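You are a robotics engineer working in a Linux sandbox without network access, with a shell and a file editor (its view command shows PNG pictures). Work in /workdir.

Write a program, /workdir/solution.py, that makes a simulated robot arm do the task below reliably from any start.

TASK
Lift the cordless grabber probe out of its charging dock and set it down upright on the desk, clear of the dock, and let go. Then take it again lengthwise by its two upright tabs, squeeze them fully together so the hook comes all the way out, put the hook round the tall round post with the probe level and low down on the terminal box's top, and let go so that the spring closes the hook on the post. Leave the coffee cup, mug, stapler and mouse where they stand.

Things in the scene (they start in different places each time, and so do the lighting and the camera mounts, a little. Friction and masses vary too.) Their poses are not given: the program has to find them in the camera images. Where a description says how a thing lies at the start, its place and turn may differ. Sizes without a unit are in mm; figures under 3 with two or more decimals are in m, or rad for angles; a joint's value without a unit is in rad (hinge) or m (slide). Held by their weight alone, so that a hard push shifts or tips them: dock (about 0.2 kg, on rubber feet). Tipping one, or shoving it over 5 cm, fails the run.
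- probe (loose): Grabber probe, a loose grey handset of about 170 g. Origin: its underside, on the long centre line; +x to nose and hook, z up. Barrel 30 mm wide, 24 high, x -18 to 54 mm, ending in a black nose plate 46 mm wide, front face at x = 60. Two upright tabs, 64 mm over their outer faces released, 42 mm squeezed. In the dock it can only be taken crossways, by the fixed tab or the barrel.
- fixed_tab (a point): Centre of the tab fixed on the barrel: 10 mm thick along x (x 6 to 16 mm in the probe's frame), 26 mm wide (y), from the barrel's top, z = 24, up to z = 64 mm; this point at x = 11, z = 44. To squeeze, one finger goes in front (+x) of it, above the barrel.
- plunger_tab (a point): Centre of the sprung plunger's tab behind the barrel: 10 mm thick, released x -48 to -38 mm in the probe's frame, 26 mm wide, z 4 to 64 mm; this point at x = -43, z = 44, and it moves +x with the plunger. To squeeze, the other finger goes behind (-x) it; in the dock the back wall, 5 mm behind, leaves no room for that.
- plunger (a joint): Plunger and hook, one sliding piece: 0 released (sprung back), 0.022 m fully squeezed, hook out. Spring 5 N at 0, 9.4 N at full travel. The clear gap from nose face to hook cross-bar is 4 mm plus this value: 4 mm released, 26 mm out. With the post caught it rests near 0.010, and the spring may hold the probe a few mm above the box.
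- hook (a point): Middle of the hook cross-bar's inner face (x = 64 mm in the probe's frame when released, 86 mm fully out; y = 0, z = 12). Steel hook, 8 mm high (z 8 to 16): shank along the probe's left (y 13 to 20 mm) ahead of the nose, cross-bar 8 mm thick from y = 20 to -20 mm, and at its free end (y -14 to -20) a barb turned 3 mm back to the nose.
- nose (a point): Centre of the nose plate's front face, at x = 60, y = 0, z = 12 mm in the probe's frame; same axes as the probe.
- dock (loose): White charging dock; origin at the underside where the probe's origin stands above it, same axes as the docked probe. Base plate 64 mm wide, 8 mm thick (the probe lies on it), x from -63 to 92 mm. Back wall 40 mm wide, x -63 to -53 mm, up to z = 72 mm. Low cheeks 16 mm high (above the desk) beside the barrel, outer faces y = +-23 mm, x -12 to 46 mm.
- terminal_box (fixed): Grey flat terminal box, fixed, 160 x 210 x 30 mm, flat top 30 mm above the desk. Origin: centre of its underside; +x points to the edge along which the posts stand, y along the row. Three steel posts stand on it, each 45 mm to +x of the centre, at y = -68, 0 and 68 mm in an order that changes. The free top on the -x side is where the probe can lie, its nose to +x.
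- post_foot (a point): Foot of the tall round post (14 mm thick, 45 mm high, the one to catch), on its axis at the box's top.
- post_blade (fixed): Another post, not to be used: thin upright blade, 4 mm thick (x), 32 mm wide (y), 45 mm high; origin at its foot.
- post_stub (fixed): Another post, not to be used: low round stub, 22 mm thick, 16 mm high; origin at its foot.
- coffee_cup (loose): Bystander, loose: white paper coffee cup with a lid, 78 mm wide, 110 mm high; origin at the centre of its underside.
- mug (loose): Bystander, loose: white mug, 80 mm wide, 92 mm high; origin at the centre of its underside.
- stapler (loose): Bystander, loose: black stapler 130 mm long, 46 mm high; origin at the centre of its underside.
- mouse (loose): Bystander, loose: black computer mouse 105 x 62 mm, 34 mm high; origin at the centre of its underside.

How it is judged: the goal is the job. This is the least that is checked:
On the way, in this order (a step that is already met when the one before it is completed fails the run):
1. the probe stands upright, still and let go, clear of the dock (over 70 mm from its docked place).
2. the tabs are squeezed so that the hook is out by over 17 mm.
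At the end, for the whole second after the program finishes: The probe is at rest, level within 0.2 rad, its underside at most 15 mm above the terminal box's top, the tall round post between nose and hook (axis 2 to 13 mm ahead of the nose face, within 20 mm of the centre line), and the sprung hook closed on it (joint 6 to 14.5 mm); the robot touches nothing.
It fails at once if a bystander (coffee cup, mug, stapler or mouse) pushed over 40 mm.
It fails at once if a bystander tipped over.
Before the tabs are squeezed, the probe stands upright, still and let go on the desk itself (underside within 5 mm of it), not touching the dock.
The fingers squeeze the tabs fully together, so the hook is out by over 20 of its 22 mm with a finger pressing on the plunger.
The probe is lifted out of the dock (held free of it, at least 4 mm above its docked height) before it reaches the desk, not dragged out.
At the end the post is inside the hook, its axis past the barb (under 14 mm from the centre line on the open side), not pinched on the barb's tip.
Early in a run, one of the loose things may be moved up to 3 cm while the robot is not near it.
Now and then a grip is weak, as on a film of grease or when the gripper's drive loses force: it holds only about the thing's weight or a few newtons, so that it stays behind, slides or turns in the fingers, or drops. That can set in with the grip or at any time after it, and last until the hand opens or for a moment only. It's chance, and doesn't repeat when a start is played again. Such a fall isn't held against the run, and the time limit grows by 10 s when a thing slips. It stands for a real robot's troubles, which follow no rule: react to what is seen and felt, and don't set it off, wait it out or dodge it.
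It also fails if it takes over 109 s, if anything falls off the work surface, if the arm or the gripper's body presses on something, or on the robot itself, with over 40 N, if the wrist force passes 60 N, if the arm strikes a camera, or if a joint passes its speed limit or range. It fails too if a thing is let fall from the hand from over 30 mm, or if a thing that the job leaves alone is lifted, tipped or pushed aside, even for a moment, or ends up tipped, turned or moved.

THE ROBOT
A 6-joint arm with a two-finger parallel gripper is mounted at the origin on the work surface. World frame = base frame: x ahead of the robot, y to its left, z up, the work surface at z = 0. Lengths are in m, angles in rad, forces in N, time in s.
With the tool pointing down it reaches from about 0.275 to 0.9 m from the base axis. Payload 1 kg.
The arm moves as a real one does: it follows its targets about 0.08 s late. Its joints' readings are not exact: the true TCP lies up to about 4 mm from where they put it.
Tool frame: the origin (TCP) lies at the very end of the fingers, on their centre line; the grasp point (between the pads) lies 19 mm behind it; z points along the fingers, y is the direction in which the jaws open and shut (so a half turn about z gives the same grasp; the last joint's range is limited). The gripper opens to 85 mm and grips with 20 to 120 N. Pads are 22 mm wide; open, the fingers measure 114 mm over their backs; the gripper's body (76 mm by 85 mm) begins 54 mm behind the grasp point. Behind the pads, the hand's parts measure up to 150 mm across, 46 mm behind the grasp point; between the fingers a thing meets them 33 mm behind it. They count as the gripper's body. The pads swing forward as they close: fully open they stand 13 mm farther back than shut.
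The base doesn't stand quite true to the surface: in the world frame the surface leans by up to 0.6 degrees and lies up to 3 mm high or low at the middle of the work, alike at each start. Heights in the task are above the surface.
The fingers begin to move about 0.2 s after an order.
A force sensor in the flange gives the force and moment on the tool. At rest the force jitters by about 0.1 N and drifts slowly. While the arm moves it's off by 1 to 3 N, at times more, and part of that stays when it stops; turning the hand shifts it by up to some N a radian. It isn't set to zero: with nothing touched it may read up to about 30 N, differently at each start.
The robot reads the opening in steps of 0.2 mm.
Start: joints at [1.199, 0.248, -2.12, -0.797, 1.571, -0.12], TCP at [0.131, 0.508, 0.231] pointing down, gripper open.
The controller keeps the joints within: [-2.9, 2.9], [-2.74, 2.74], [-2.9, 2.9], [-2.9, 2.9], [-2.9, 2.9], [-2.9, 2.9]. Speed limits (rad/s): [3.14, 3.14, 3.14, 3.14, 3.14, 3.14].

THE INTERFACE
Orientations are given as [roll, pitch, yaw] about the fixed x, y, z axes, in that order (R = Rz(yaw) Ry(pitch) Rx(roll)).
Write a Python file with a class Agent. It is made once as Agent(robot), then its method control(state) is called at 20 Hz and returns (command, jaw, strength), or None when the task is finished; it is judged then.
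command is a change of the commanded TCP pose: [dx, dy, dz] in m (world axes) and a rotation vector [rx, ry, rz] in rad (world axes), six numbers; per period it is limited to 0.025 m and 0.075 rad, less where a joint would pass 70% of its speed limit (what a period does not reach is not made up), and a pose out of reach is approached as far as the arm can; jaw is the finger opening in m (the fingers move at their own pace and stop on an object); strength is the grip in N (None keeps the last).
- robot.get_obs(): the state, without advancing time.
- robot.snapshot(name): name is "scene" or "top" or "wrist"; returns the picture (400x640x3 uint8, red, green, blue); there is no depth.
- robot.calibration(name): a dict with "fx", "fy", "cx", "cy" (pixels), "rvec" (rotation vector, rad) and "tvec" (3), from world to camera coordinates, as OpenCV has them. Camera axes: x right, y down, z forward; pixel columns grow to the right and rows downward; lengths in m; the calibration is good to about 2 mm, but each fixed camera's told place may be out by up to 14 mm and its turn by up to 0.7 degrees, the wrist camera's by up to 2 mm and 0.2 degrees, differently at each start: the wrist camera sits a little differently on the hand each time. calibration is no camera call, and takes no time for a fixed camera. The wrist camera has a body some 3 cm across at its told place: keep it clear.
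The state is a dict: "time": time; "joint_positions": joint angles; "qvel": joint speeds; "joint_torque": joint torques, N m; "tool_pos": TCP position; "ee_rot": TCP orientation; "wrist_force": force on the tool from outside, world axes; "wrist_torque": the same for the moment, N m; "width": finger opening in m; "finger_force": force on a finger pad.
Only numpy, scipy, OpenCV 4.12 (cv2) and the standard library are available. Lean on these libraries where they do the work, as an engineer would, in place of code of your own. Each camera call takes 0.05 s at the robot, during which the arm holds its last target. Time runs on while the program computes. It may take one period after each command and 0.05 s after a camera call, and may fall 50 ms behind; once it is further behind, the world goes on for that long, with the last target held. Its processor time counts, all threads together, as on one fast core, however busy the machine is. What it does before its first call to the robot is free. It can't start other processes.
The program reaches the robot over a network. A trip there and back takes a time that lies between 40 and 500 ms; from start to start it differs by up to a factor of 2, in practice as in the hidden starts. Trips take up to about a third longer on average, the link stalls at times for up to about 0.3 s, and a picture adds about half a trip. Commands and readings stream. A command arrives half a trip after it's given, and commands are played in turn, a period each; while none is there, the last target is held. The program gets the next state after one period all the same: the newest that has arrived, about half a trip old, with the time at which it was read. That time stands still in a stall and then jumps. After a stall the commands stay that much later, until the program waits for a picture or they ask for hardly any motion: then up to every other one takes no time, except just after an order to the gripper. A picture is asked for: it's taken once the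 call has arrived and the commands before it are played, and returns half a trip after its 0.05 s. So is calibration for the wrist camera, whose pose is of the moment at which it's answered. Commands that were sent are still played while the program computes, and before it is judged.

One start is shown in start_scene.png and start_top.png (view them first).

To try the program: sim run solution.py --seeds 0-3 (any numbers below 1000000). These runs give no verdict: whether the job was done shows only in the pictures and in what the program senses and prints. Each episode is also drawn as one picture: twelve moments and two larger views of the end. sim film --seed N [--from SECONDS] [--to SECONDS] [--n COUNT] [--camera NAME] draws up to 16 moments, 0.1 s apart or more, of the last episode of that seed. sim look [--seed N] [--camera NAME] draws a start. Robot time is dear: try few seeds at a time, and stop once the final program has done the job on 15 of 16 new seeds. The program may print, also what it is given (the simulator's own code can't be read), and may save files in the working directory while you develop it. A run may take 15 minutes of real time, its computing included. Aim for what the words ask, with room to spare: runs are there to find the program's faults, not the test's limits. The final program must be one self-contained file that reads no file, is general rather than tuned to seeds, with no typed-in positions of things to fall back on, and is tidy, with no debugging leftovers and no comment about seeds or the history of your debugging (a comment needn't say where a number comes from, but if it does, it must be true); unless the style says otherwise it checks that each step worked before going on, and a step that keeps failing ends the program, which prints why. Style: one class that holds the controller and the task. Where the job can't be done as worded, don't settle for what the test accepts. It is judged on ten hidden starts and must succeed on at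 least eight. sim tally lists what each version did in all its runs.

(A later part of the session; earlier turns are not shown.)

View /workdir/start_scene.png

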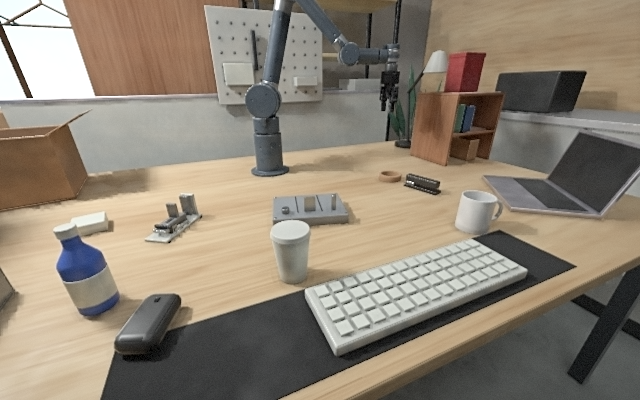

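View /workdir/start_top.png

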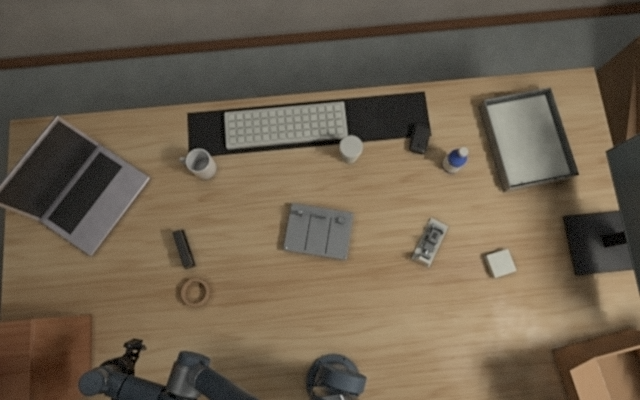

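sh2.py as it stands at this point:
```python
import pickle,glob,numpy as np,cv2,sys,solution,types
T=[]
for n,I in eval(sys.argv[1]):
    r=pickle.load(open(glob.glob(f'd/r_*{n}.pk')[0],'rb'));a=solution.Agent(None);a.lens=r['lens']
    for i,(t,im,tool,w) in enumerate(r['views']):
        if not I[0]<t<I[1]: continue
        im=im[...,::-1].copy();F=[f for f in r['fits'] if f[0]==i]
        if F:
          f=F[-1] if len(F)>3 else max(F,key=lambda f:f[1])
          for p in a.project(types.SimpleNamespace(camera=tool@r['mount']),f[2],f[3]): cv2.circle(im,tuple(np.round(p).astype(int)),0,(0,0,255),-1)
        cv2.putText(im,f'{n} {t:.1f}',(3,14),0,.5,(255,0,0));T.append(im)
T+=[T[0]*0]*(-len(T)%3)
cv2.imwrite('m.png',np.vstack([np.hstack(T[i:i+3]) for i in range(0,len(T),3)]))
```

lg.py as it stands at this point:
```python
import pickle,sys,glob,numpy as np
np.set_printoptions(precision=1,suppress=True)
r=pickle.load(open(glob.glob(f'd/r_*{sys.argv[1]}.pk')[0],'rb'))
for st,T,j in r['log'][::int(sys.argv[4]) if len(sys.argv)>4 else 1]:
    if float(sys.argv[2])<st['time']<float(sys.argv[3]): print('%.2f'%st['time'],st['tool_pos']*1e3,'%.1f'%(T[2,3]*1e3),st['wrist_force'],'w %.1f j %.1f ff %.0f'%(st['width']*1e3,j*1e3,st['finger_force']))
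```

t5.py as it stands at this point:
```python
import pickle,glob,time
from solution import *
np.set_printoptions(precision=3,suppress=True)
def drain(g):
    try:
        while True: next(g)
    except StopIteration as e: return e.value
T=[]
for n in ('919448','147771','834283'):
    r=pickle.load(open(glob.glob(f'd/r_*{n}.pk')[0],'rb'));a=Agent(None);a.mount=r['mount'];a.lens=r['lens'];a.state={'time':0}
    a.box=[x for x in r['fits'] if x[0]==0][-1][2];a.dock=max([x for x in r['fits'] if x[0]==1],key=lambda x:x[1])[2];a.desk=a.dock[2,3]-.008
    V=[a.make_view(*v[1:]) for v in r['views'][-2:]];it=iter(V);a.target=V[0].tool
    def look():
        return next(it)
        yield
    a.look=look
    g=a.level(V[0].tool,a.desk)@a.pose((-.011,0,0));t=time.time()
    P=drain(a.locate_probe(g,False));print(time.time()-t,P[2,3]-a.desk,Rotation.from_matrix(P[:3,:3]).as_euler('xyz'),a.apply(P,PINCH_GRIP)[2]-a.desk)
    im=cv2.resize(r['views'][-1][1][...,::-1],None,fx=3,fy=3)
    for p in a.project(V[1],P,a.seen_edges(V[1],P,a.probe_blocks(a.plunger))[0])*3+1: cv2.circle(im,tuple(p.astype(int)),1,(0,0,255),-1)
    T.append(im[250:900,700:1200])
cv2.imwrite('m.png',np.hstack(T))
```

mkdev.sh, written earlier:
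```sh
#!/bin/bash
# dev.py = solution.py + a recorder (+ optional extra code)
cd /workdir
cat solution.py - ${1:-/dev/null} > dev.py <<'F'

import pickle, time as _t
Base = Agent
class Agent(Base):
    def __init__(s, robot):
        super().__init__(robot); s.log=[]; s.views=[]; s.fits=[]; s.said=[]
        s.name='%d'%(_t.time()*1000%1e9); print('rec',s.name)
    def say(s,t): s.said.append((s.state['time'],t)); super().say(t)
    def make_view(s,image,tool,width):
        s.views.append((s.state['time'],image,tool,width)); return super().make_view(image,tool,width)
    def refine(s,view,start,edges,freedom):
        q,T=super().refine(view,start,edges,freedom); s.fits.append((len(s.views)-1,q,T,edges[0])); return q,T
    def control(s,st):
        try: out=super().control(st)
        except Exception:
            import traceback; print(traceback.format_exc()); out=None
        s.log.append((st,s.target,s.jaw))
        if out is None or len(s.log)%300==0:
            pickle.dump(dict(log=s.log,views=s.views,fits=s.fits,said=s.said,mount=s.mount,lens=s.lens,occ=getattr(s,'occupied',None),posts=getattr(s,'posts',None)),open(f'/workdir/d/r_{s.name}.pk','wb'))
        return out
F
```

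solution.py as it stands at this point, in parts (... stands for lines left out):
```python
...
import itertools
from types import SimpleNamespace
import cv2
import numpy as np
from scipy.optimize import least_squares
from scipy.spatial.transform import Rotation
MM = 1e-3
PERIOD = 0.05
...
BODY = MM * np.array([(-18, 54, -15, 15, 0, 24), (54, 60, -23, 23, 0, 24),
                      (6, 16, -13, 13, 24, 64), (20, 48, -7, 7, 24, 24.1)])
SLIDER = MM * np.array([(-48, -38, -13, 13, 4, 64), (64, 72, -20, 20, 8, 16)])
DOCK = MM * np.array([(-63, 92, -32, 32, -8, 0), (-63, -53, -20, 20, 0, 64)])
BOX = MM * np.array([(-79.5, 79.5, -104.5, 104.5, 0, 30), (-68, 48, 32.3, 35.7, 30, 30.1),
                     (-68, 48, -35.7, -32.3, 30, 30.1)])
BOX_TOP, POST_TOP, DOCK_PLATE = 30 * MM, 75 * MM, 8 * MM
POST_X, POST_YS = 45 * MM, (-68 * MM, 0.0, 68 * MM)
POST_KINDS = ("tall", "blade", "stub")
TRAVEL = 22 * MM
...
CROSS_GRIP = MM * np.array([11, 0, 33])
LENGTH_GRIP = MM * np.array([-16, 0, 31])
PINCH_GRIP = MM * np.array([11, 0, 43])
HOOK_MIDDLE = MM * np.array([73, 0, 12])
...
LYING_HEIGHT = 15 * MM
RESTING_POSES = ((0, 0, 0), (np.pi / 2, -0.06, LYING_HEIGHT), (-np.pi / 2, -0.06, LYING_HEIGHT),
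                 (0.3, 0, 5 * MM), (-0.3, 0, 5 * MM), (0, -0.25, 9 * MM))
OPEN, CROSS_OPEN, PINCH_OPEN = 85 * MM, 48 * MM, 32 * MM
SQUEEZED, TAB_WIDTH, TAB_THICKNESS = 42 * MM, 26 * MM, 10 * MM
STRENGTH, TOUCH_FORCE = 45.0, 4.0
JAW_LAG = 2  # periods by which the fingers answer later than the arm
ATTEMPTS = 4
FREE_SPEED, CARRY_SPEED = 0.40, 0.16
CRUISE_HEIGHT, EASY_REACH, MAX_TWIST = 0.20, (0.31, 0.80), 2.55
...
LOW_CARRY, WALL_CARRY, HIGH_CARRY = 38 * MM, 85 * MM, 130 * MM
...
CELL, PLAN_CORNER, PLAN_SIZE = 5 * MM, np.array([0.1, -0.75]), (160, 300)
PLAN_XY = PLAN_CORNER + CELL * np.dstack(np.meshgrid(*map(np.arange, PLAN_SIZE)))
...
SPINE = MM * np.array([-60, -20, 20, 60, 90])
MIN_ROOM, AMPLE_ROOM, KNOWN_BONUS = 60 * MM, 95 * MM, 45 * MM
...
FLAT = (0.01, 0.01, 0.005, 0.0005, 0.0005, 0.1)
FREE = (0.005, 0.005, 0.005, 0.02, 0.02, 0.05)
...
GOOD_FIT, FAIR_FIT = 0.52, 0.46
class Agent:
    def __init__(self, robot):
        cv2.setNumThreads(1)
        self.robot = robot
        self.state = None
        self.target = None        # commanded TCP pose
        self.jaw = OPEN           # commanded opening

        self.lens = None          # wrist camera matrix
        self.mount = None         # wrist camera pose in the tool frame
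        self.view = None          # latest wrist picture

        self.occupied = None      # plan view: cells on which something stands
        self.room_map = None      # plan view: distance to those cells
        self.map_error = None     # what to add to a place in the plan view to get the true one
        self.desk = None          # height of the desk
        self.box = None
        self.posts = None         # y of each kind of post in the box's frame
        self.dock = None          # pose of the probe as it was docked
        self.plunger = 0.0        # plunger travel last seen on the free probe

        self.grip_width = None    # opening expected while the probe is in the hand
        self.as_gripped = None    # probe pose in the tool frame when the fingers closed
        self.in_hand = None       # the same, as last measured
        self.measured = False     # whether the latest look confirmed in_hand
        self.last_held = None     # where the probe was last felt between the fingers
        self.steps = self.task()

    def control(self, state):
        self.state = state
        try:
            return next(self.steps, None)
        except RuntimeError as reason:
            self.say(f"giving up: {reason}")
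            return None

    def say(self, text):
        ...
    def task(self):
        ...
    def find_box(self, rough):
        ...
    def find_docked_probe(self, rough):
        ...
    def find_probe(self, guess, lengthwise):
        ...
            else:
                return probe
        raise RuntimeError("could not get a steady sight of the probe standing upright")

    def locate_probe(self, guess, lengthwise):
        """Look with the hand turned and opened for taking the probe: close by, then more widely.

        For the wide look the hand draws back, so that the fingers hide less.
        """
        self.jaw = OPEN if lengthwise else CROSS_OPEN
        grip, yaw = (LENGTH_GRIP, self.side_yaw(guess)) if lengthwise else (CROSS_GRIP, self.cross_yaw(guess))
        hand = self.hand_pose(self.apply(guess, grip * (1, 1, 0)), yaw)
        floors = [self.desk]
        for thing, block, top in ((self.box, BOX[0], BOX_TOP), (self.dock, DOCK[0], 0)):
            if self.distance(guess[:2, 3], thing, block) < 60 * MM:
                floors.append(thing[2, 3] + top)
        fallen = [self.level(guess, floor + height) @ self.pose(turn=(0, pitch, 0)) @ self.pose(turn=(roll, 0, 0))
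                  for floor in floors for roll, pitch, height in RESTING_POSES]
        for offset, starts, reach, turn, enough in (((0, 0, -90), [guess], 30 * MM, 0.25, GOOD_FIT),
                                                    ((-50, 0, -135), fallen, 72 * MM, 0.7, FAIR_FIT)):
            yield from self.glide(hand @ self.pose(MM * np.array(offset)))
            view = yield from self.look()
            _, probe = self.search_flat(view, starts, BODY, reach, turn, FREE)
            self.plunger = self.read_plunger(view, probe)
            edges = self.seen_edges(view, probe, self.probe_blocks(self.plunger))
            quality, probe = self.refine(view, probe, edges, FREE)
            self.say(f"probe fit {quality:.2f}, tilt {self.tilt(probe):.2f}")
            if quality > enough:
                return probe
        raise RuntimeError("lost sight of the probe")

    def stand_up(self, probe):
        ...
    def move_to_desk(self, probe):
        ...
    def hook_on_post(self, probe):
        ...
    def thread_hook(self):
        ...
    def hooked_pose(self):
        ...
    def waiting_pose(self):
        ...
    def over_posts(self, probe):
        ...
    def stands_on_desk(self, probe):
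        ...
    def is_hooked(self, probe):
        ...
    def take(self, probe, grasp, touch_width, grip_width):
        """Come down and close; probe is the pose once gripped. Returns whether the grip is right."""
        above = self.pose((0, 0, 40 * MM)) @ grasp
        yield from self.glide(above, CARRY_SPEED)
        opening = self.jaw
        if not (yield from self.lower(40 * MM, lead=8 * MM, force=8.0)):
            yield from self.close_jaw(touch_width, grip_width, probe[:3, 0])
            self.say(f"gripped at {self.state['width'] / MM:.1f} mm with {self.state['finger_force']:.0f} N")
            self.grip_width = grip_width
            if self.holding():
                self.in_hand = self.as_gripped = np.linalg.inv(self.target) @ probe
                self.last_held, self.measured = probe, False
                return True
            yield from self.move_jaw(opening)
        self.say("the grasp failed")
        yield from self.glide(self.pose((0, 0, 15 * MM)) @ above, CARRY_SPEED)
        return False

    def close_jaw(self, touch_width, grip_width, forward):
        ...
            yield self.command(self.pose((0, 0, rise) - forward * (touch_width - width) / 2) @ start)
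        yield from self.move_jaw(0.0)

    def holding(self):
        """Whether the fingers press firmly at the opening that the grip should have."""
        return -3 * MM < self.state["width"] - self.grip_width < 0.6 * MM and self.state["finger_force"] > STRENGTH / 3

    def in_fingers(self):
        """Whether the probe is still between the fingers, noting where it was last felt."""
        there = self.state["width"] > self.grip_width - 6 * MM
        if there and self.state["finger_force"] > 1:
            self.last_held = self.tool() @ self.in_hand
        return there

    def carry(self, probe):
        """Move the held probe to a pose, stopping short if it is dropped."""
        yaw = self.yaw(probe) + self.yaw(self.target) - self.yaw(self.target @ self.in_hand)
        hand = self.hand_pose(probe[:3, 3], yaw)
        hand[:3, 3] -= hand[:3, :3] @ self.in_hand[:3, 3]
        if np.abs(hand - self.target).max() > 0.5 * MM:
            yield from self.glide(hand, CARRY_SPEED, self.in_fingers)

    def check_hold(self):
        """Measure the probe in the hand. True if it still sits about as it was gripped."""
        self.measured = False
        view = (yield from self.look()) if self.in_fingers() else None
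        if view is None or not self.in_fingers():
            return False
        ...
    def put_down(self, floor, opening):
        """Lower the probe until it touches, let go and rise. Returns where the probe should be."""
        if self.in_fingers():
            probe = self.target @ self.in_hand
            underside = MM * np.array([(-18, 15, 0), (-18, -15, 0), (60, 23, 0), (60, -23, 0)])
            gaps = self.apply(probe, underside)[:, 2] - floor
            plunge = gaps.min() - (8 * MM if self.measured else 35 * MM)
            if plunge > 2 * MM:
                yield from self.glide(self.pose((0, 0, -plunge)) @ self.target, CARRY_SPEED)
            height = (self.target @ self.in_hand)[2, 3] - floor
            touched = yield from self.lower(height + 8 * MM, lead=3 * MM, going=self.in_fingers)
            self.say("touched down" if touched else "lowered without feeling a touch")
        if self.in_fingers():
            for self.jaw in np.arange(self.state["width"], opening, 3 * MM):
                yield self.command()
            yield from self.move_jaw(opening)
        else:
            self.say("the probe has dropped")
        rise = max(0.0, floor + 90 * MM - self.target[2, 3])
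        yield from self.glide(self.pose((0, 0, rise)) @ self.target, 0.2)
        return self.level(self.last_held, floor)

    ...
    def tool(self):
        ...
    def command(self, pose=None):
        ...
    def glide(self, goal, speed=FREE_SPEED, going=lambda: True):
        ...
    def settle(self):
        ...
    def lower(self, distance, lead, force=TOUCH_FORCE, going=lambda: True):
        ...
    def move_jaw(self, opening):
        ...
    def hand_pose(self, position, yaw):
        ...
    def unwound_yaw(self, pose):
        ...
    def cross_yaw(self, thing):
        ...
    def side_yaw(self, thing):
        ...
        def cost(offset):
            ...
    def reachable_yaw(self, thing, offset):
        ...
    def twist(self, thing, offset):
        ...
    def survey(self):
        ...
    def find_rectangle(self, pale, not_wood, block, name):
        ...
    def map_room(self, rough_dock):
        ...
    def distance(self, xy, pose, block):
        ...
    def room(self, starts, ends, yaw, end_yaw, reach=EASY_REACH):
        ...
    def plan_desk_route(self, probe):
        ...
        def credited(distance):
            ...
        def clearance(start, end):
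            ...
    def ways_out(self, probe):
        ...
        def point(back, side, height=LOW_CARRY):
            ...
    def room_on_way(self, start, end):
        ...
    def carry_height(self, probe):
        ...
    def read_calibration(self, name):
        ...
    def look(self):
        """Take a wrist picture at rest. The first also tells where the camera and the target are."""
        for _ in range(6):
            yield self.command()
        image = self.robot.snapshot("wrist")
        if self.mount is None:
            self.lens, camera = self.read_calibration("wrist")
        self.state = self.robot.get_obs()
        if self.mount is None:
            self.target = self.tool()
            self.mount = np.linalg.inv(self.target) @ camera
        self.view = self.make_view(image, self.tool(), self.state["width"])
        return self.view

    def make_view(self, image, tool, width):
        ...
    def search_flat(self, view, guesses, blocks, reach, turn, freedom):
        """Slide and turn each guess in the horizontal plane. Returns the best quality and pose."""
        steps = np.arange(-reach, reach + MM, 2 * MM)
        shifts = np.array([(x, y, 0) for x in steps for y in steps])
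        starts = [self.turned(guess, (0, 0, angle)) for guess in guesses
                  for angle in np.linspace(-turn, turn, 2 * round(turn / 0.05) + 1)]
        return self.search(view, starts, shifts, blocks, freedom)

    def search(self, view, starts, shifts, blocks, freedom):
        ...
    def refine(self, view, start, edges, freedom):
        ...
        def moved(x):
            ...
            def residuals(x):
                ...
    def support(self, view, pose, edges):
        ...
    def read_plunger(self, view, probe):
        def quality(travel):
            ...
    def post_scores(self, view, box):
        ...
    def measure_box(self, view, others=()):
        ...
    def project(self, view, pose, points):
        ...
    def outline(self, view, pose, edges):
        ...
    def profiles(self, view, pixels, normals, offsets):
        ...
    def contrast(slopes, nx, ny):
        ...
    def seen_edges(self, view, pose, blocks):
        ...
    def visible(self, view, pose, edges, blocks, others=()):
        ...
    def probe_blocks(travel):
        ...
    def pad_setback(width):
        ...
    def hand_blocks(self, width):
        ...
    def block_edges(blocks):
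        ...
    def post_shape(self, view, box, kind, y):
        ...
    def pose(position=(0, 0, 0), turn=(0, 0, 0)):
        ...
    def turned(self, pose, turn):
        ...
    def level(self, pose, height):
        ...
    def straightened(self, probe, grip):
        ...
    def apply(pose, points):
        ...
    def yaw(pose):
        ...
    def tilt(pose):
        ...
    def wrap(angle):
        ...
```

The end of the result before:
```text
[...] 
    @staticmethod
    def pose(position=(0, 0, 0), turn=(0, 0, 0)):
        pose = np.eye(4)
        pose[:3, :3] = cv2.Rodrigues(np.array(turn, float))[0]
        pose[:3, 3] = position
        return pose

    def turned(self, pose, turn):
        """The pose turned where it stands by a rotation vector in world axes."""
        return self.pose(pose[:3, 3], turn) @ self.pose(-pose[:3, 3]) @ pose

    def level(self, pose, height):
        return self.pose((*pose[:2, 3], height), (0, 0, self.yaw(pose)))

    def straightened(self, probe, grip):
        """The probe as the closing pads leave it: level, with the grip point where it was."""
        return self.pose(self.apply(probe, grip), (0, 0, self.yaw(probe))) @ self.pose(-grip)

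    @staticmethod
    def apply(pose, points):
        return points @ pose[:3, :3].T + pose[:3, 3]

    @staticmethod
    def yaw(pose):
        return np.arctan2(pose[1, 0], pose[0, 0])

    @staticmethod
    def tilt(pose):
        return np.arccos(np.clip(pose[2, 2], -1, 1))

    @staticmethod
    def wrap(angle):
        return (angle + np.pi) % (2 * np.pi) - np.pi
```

```bash
cd /workdir; python3 sh2.py "[('607170',(38,45))]"; python3 lg.py 607170 33.5 35.2;  python3 lg.py 607170 37.2 39.7 2
```

View /workdir/m.png

```text
33.52 [475.4  17.6  27.6] 27.5 [-3.7 -4.2  7.2] w 85.1 j 61.0 ff 0
33.58 [475.5  17.5  27.7] 27.5 [-3.5 -4.6  7.8] w 85.1 j 58.0 ff 0
33.63 [475.5  17.5  27.6] 28.2 [-3.1 -4.3  7.6] w 85.1 j 55.0 ff 0
33.68 [475.4  17.6  27.6] 28.8 [-3.5 -4.5  7.4] w 85.1 j 52.0 ff 0
33.73 [475.5  17.5  27.7] 29.4 [-3.4 -5.   7.6] w 85.1 j 49.0 ff 0
33.78 [475.5  17.6  27.7] 30.0 [-3.7 -4.3  7.2] w 83.5 j 46.0 ff 0
33.83 [475.4  17.5  27.6] 30.6 [-3.1 -4.4  7.4] w 80.6 j 43.0 ff 0
33.89 [475.4  17.5  27.6] 31.1 [-3.  -4.2  7.5] w 77.0 j 40.0 ff 0
33.94 [475.4  17.5  27.6] 31.6 [-2.9 -4.4  7.3] w 73.9 j 37.0 ff 0
33.98 [475.4  17.5  27.6] 31.7 [-3.  -4.8  7.2] w 72.5 j 34.0 ff 0
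33.99 [475.4  17.5  27.6] 31.7 [-3.1 -4.4  7.1] w 71.0 j 0.0 ff 0
34.04 [475.6  17.7  27.7] 31.7 [-3.5 -3.8  8.1] w 67.9 j 0.0 ff 0
34.15 [476.7  17.7  28.7] 31.7 [-1.8 -3.8 10. ] w 61.7 j 0.0 ff 6
34.20 [475.7  17.7  28.9] 31.7 [-1.9 -4.4 12.2] w 60.6 j 0.0 ff 7
34.25 [474.   17.7  29.6] 31.7 [-1.9 -4.9 11.8] w 57.7 j 0.0 ff 7
34.30 [472.3  17.5  30.3] 31.7 [-1.2 -4.3 10.8] w 54.8 j 0.0 ff 8
34.33 [471.2  17.3  30.8] 31.7 [-0.9 -4.8 10.8] w 52.5 j 0.0 ff 8
34.38 [469.4  16.7  31.3] 31.7 [-0.3 -4.  10.8] w 49.4 j 0.0 ff 9
34.42 [468.   16.2  31.8] 31.7 [ 0.1 -4.1 12.5] w 46.7 j 0.0 ff 10
34.45 [467.1  15.8  31.9] 31.7 [-1.3 -4.1 12.6] w 45.7 j 0.0 ff 10
34.50 [466.4  15.4  32.4] 31.7 [-0.5 -3.9 12.7] w 42.8 j 0.0 ff 10
34.58 [466.3  15.3  33. ] 31.7 [-3.1 -3.6 19.8] w 40.7 j 0.0 ff 47
34.63 [466.3  15.3  33. ] 31.7 [-2.6 -3.5 17.8] w 40.7 j 0.0 ff 46
34.70 [466.2  15.3  33. ] 31.7 [-2.7 -3.8 17.4] w 40.7 j 0.0 ff 46
34.75 [466.3  15.3  33. ] 31.7 [-2.8 -3.6 17.5] w 40.7 j 0.0 ff 46
34.76 [466.3  15.3  33. ] 31.7 [-2.4 -3.7 17.2] w 40.7 j 0.0 ff 46
34.77 [466.3  15.3  33. ] 31.7 [-2.7 -3.2 17.5] w 40.7 j 0.0 ff 46
34.82 [466.2  15.3  33. ] 31.7 [-2.7 -3.6 17.6] w 40.7 j 0.0 ff 46
34.87 [466.2  15.3  33. ] 32.7 [-2.7 -3.7 17.9] w 40.7 j 0.0 ff 46
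34.99 [466.3  15.3  33. ] 35.6 [-3.1 -3.9 17.4] w 40.7 j 0.0 ff 46
35.04 [466.3  15.3  33. ] 40.0 [-2.6 -3.6 17.3] w 40.7 j 0.0 ff 46
35.09 [466.3  15.3  33. ] 45.7 [-3.  -3.6 17.5] w 40.7 j 0.0 ff 46
35.14 [466.3  15.3  33. ] 52.4 [-3.2 -3.4 17.5] w 40.7 j 0.0 ff 46
35.19 [466.2  15.3  33. ] 59.8 [-2.7 -3.5 17.9] w 40.7 j 0.0 ff 46
37.30 [465.9  18.6 112.1] 112.8 [-3.3 -3.7  5.2] w 40.5 j 0.0 ff 46
37.38 [466.1  21.4 111.9] 113.0 [-3.4 -8.5  4.8] w 40.5 j 0.0 ff 46
37.50 [467.7  35.6 112.1] 113.1 [-2.6 -6.4  5.8] w 40.5 j 0.0 ff 46
37.57 [468.9  45.6 112.2] 113.2 [-3.2 -4.8  4.1] w 40.5 j 0.0 ff 46
37.67 [470.8  62.4 112.5] 113.2 [-3.7 -4.6  5.1] w 40.5 j 0.0 ff 46
37.80 [473.1  81.7 112.7] 113.2 [-3.2 -4.5  4.4] w 40.5 j 0.0 ff 46
37.90 [474.8  95.5 113. ] 113.2 [-3.4 -5.4  5.1] w 40.5 j 0.0 ff 46
38.79 [477.5 113.5 113.7] 113.2 [-3.1 -5.1  7.6] w 20.0 j 0.0 ff 0
38.89 [477.4 113.4 113.5] 113.2 [-3.  -4.8  7.4] w 4.9 j 0.0 ff 0
39.01 [477.4 113.4 113.4] 113.2 [-2.9 -4.8  7.9] w 0.0 j 0.0 ff 0
39.63 [477.4 113.5 113.4] 113.6 [-2.9 -4.9  7.8] w 0.0 j 0.0 ff 0
```

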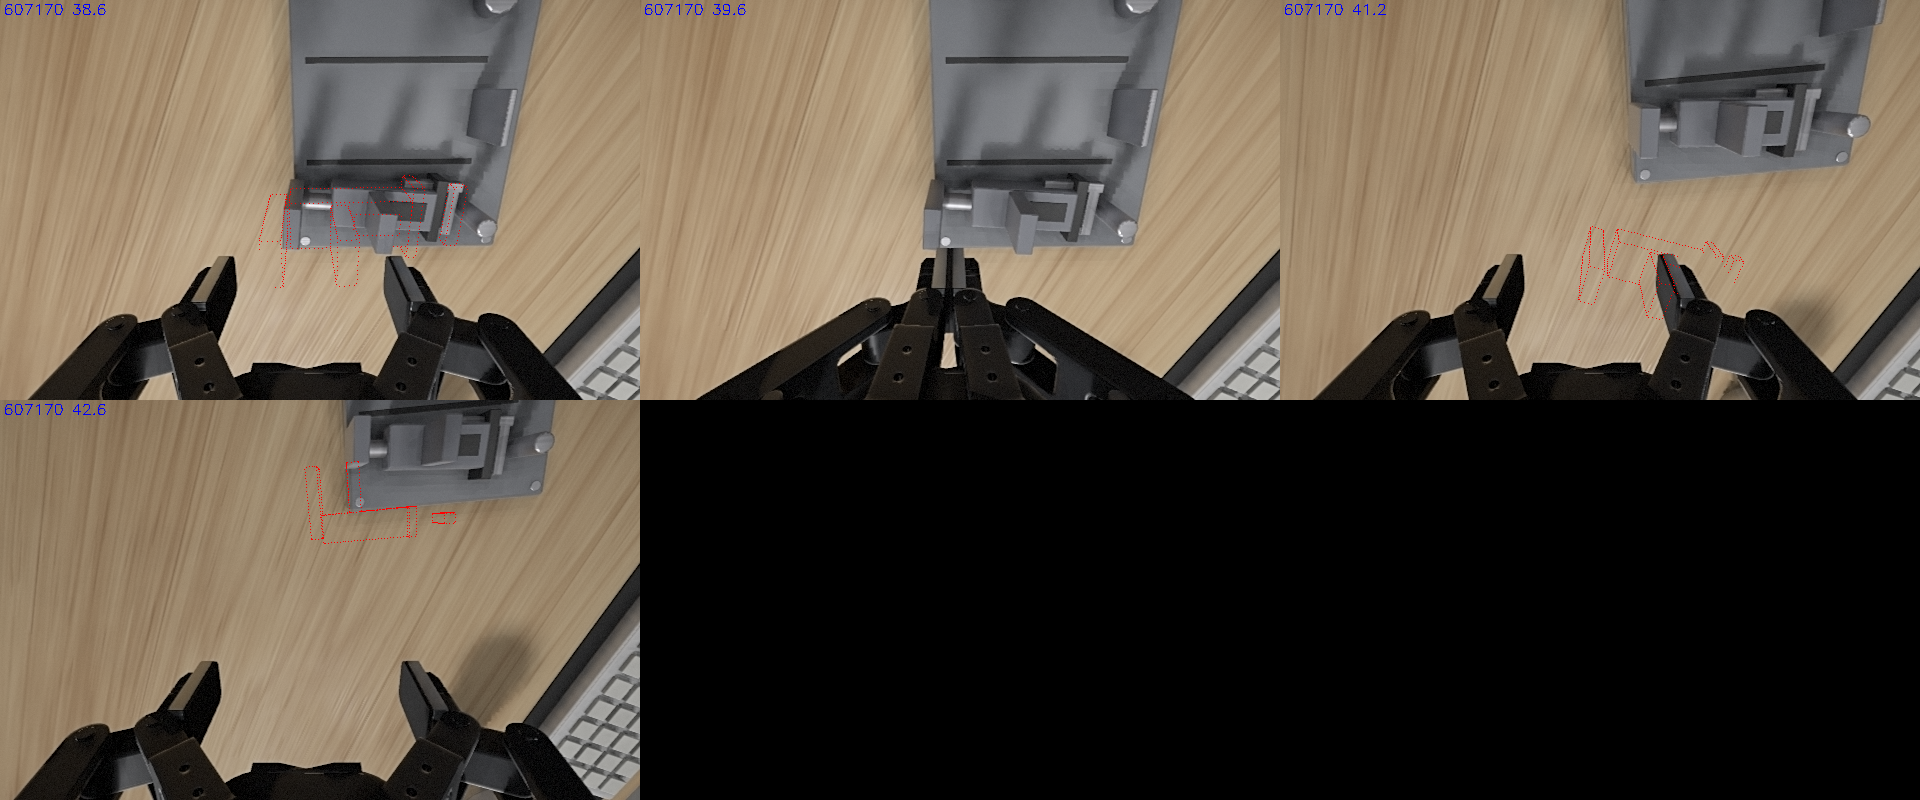

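```bash
cd /workdir; python3 - <<'E'
s=open('solution.py').read()
def rep(a,b):
    global s
    assert s.count(a)==1,(a,s.count(a))
    s=s.replace(a,b)
a=s.index("    def in_fingers"); b=s.index("    def carry(self")
s=s[:a]+'''    def in_fingers(self):
        return self.state["width"] > self.grip_width - 6 * MM

    def read_state(self, state):
        """Take in a reading, and keep track of where the probe was last felt in the hand."""
        self.state = state
        if self.in_hand is None:
            return
        probe = self.tool() @ self.in_hand
        was_felt, self.felt = self.felt, self.in_fingers() and state["finger_force"] > 1
        if self.felt:
            self.last_held = probe
        elif was_felt:
            self.last_held = self.pose((probe - self.last_held)[:3, 3] / 2) @ self.last_held

'''+s[b:]
rep("""    def control(self, state):
        self.state = state
""","""    def control(self, state):
        self.read_state(state)
""")
rep("self.state = self.robot.get_obs()","self.read_state(self.robot.get_obs())")
rep("""        self.last_held = None ""","""        self.felt = False         # whether the fingers press on the probe
        self.last_held = None """)
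rep("self.last_held, self.measured = probe, False","self.last_held, self.felt, self.measured = probe, True, False")
rep("""        rise = max(0.0, floor""","""        self.in_hand = None
        rise = max(0.0, floor""")
rep("# the same, as last measured","# the same, as last measured; None once it is let go")
rep("""                                                    ((-50, 0, -135), fallen, 72 * MM, 0.7, FAIR_FIT)):""","""                                                    ((-50, 0, -135), fallen, 72 * MM, 0.7, GOOD_FIT),
                                                    ((-50, 0, -190), fallen, 125 * MM, 1.0, FAIR_FIT)):""")
rep("For the wide look the hand","For the wide looks the hand")
rep("""        steps = np.arange(-reach, reach + MM, 2 * MM)
""","""        pixel = (view.camera[2, 3] - guesses[0][2, 3]) / self.lens[0, 0]
        steps = np.linspace(-reach, reach, 2 * round(reach / (2.5 * pixel)) + 1)
""")
open('solution.py','w').write(s)
E
OMP_NUM_THREADS=1 python3 t5.py; echo "[[(42,1,12,10)]]" > faults.txt; rm -rf lock; mkdir lock; ./mkdev.sh inj.py; sim run dev.py --seeds 24 > o2.txt; grep -v -E "box fit|dock fit" o2.txt
```

```text
  0.0 s  probe fit 0.45, tilt 0.07
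  0.0 s  probe fit 0.72, tilt 1.57
6.557802677154541 0.023574109712486985 [-1.573 -0.126  0.157] 0.02486522180639353
  0.0 s  probe fit 0.34, tilt 0.08
  0.0 s  probe fit 0.69, tilt 1.54
2.5933971405029297 0.012611194832540862 [-1.543 -0.097 -0.327] 0.014868163695230818
  0.0 s  probe fit 0.30, tilt 0.02
  0.0 s  probe fit 0.70, tilt 1.55
5.967117547988892 0.013560207551029086 [-1.549 -0.062 -0.449] 0.015182499688152804
seed 24: ran (66.06 s, 2.84 s of it while the program computed)
  peaks (forces smoothed over 0.04 s; joint_speed as a share of its limit): {'wrist_N': 14.64, 'joint_speed': 0.44}
  printed:
    rec 21824211913
    FAULTS [(42, 1, 12, 10)]
      8.8 s  probe fit 0.72, tilt 0.01
      8.8 s  the best low route has 83 mm of room
     14.2 s  gripped at 25.2 mm with 45 N
     15.4 s  in hand: fit 0.72, off by 4.0 mm, tilt 0.04, opening 25.2 mm
     20.5 s  in hand: fit 0.77, off by 3.1 mm, tilt 0.02, opening 25.2 mm
     23.9 s  touched down
     28.4 s  probe fit 0.70, tilt 0.02
     28.4 s  the probe stands on the desk
     34.2 s  gripped at 40.7 mm with 46 N
     35.8 s  in hand: fit 0.73, off by 2.6 mm, tilt 0.01, opening 40.5 mm
       INJECT 36.5083
     37.9 s  in hand: fit 0.34, off by 26.4 mm, tilt 0.07, opening 45.3 mm
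     38.9 s  the probe has dropped
     40.5 s  probe fit 0.66, tilt 0.01
     42.1 s  probe fit 0.66, tilt 0.02
     42.1 s  post at [80.4 -2.6  1.9] mm in the probe's frame, plunger at 0 mm
     42.1 s  the probe is not yet on the post
     48.2 s  gripped at 40.7 mm with 46 N
     49.6 s  in hand: fit 0.71, off by 2.7 mm, tilt 0.01, opening 40.7 mm
     51.1 s  in hand: fit 0.70, off by 2.7 mm, tilt 0.01, opening 40.7 mm
     51.1 s  hook to post [ 31.   15.5 -50.2] mm
     52.5 s  in hand: fit 0.72, off by 2.7 mm, tilt 0.01, opening 40.7 mm
     52.5 s  hook to post [  0.8  -1.1 -51.5] mm
     59.3 s  in hand: fit 0.65, off by 2.4 mm, tilt 0.02, opening 40.7 mm
     61.3 s  touched down
     64.3 s  probe fit 0.64, tilt 0.02
     64.3 s  post at [65.9 -0.1  2. ] mm in the probe's frame, plunger at 9 mm
     64.3 s  done: the hook is closed on the tall post
seed 24 drawn, picture: /workdir/pics/film_42_24.png
1 run
```

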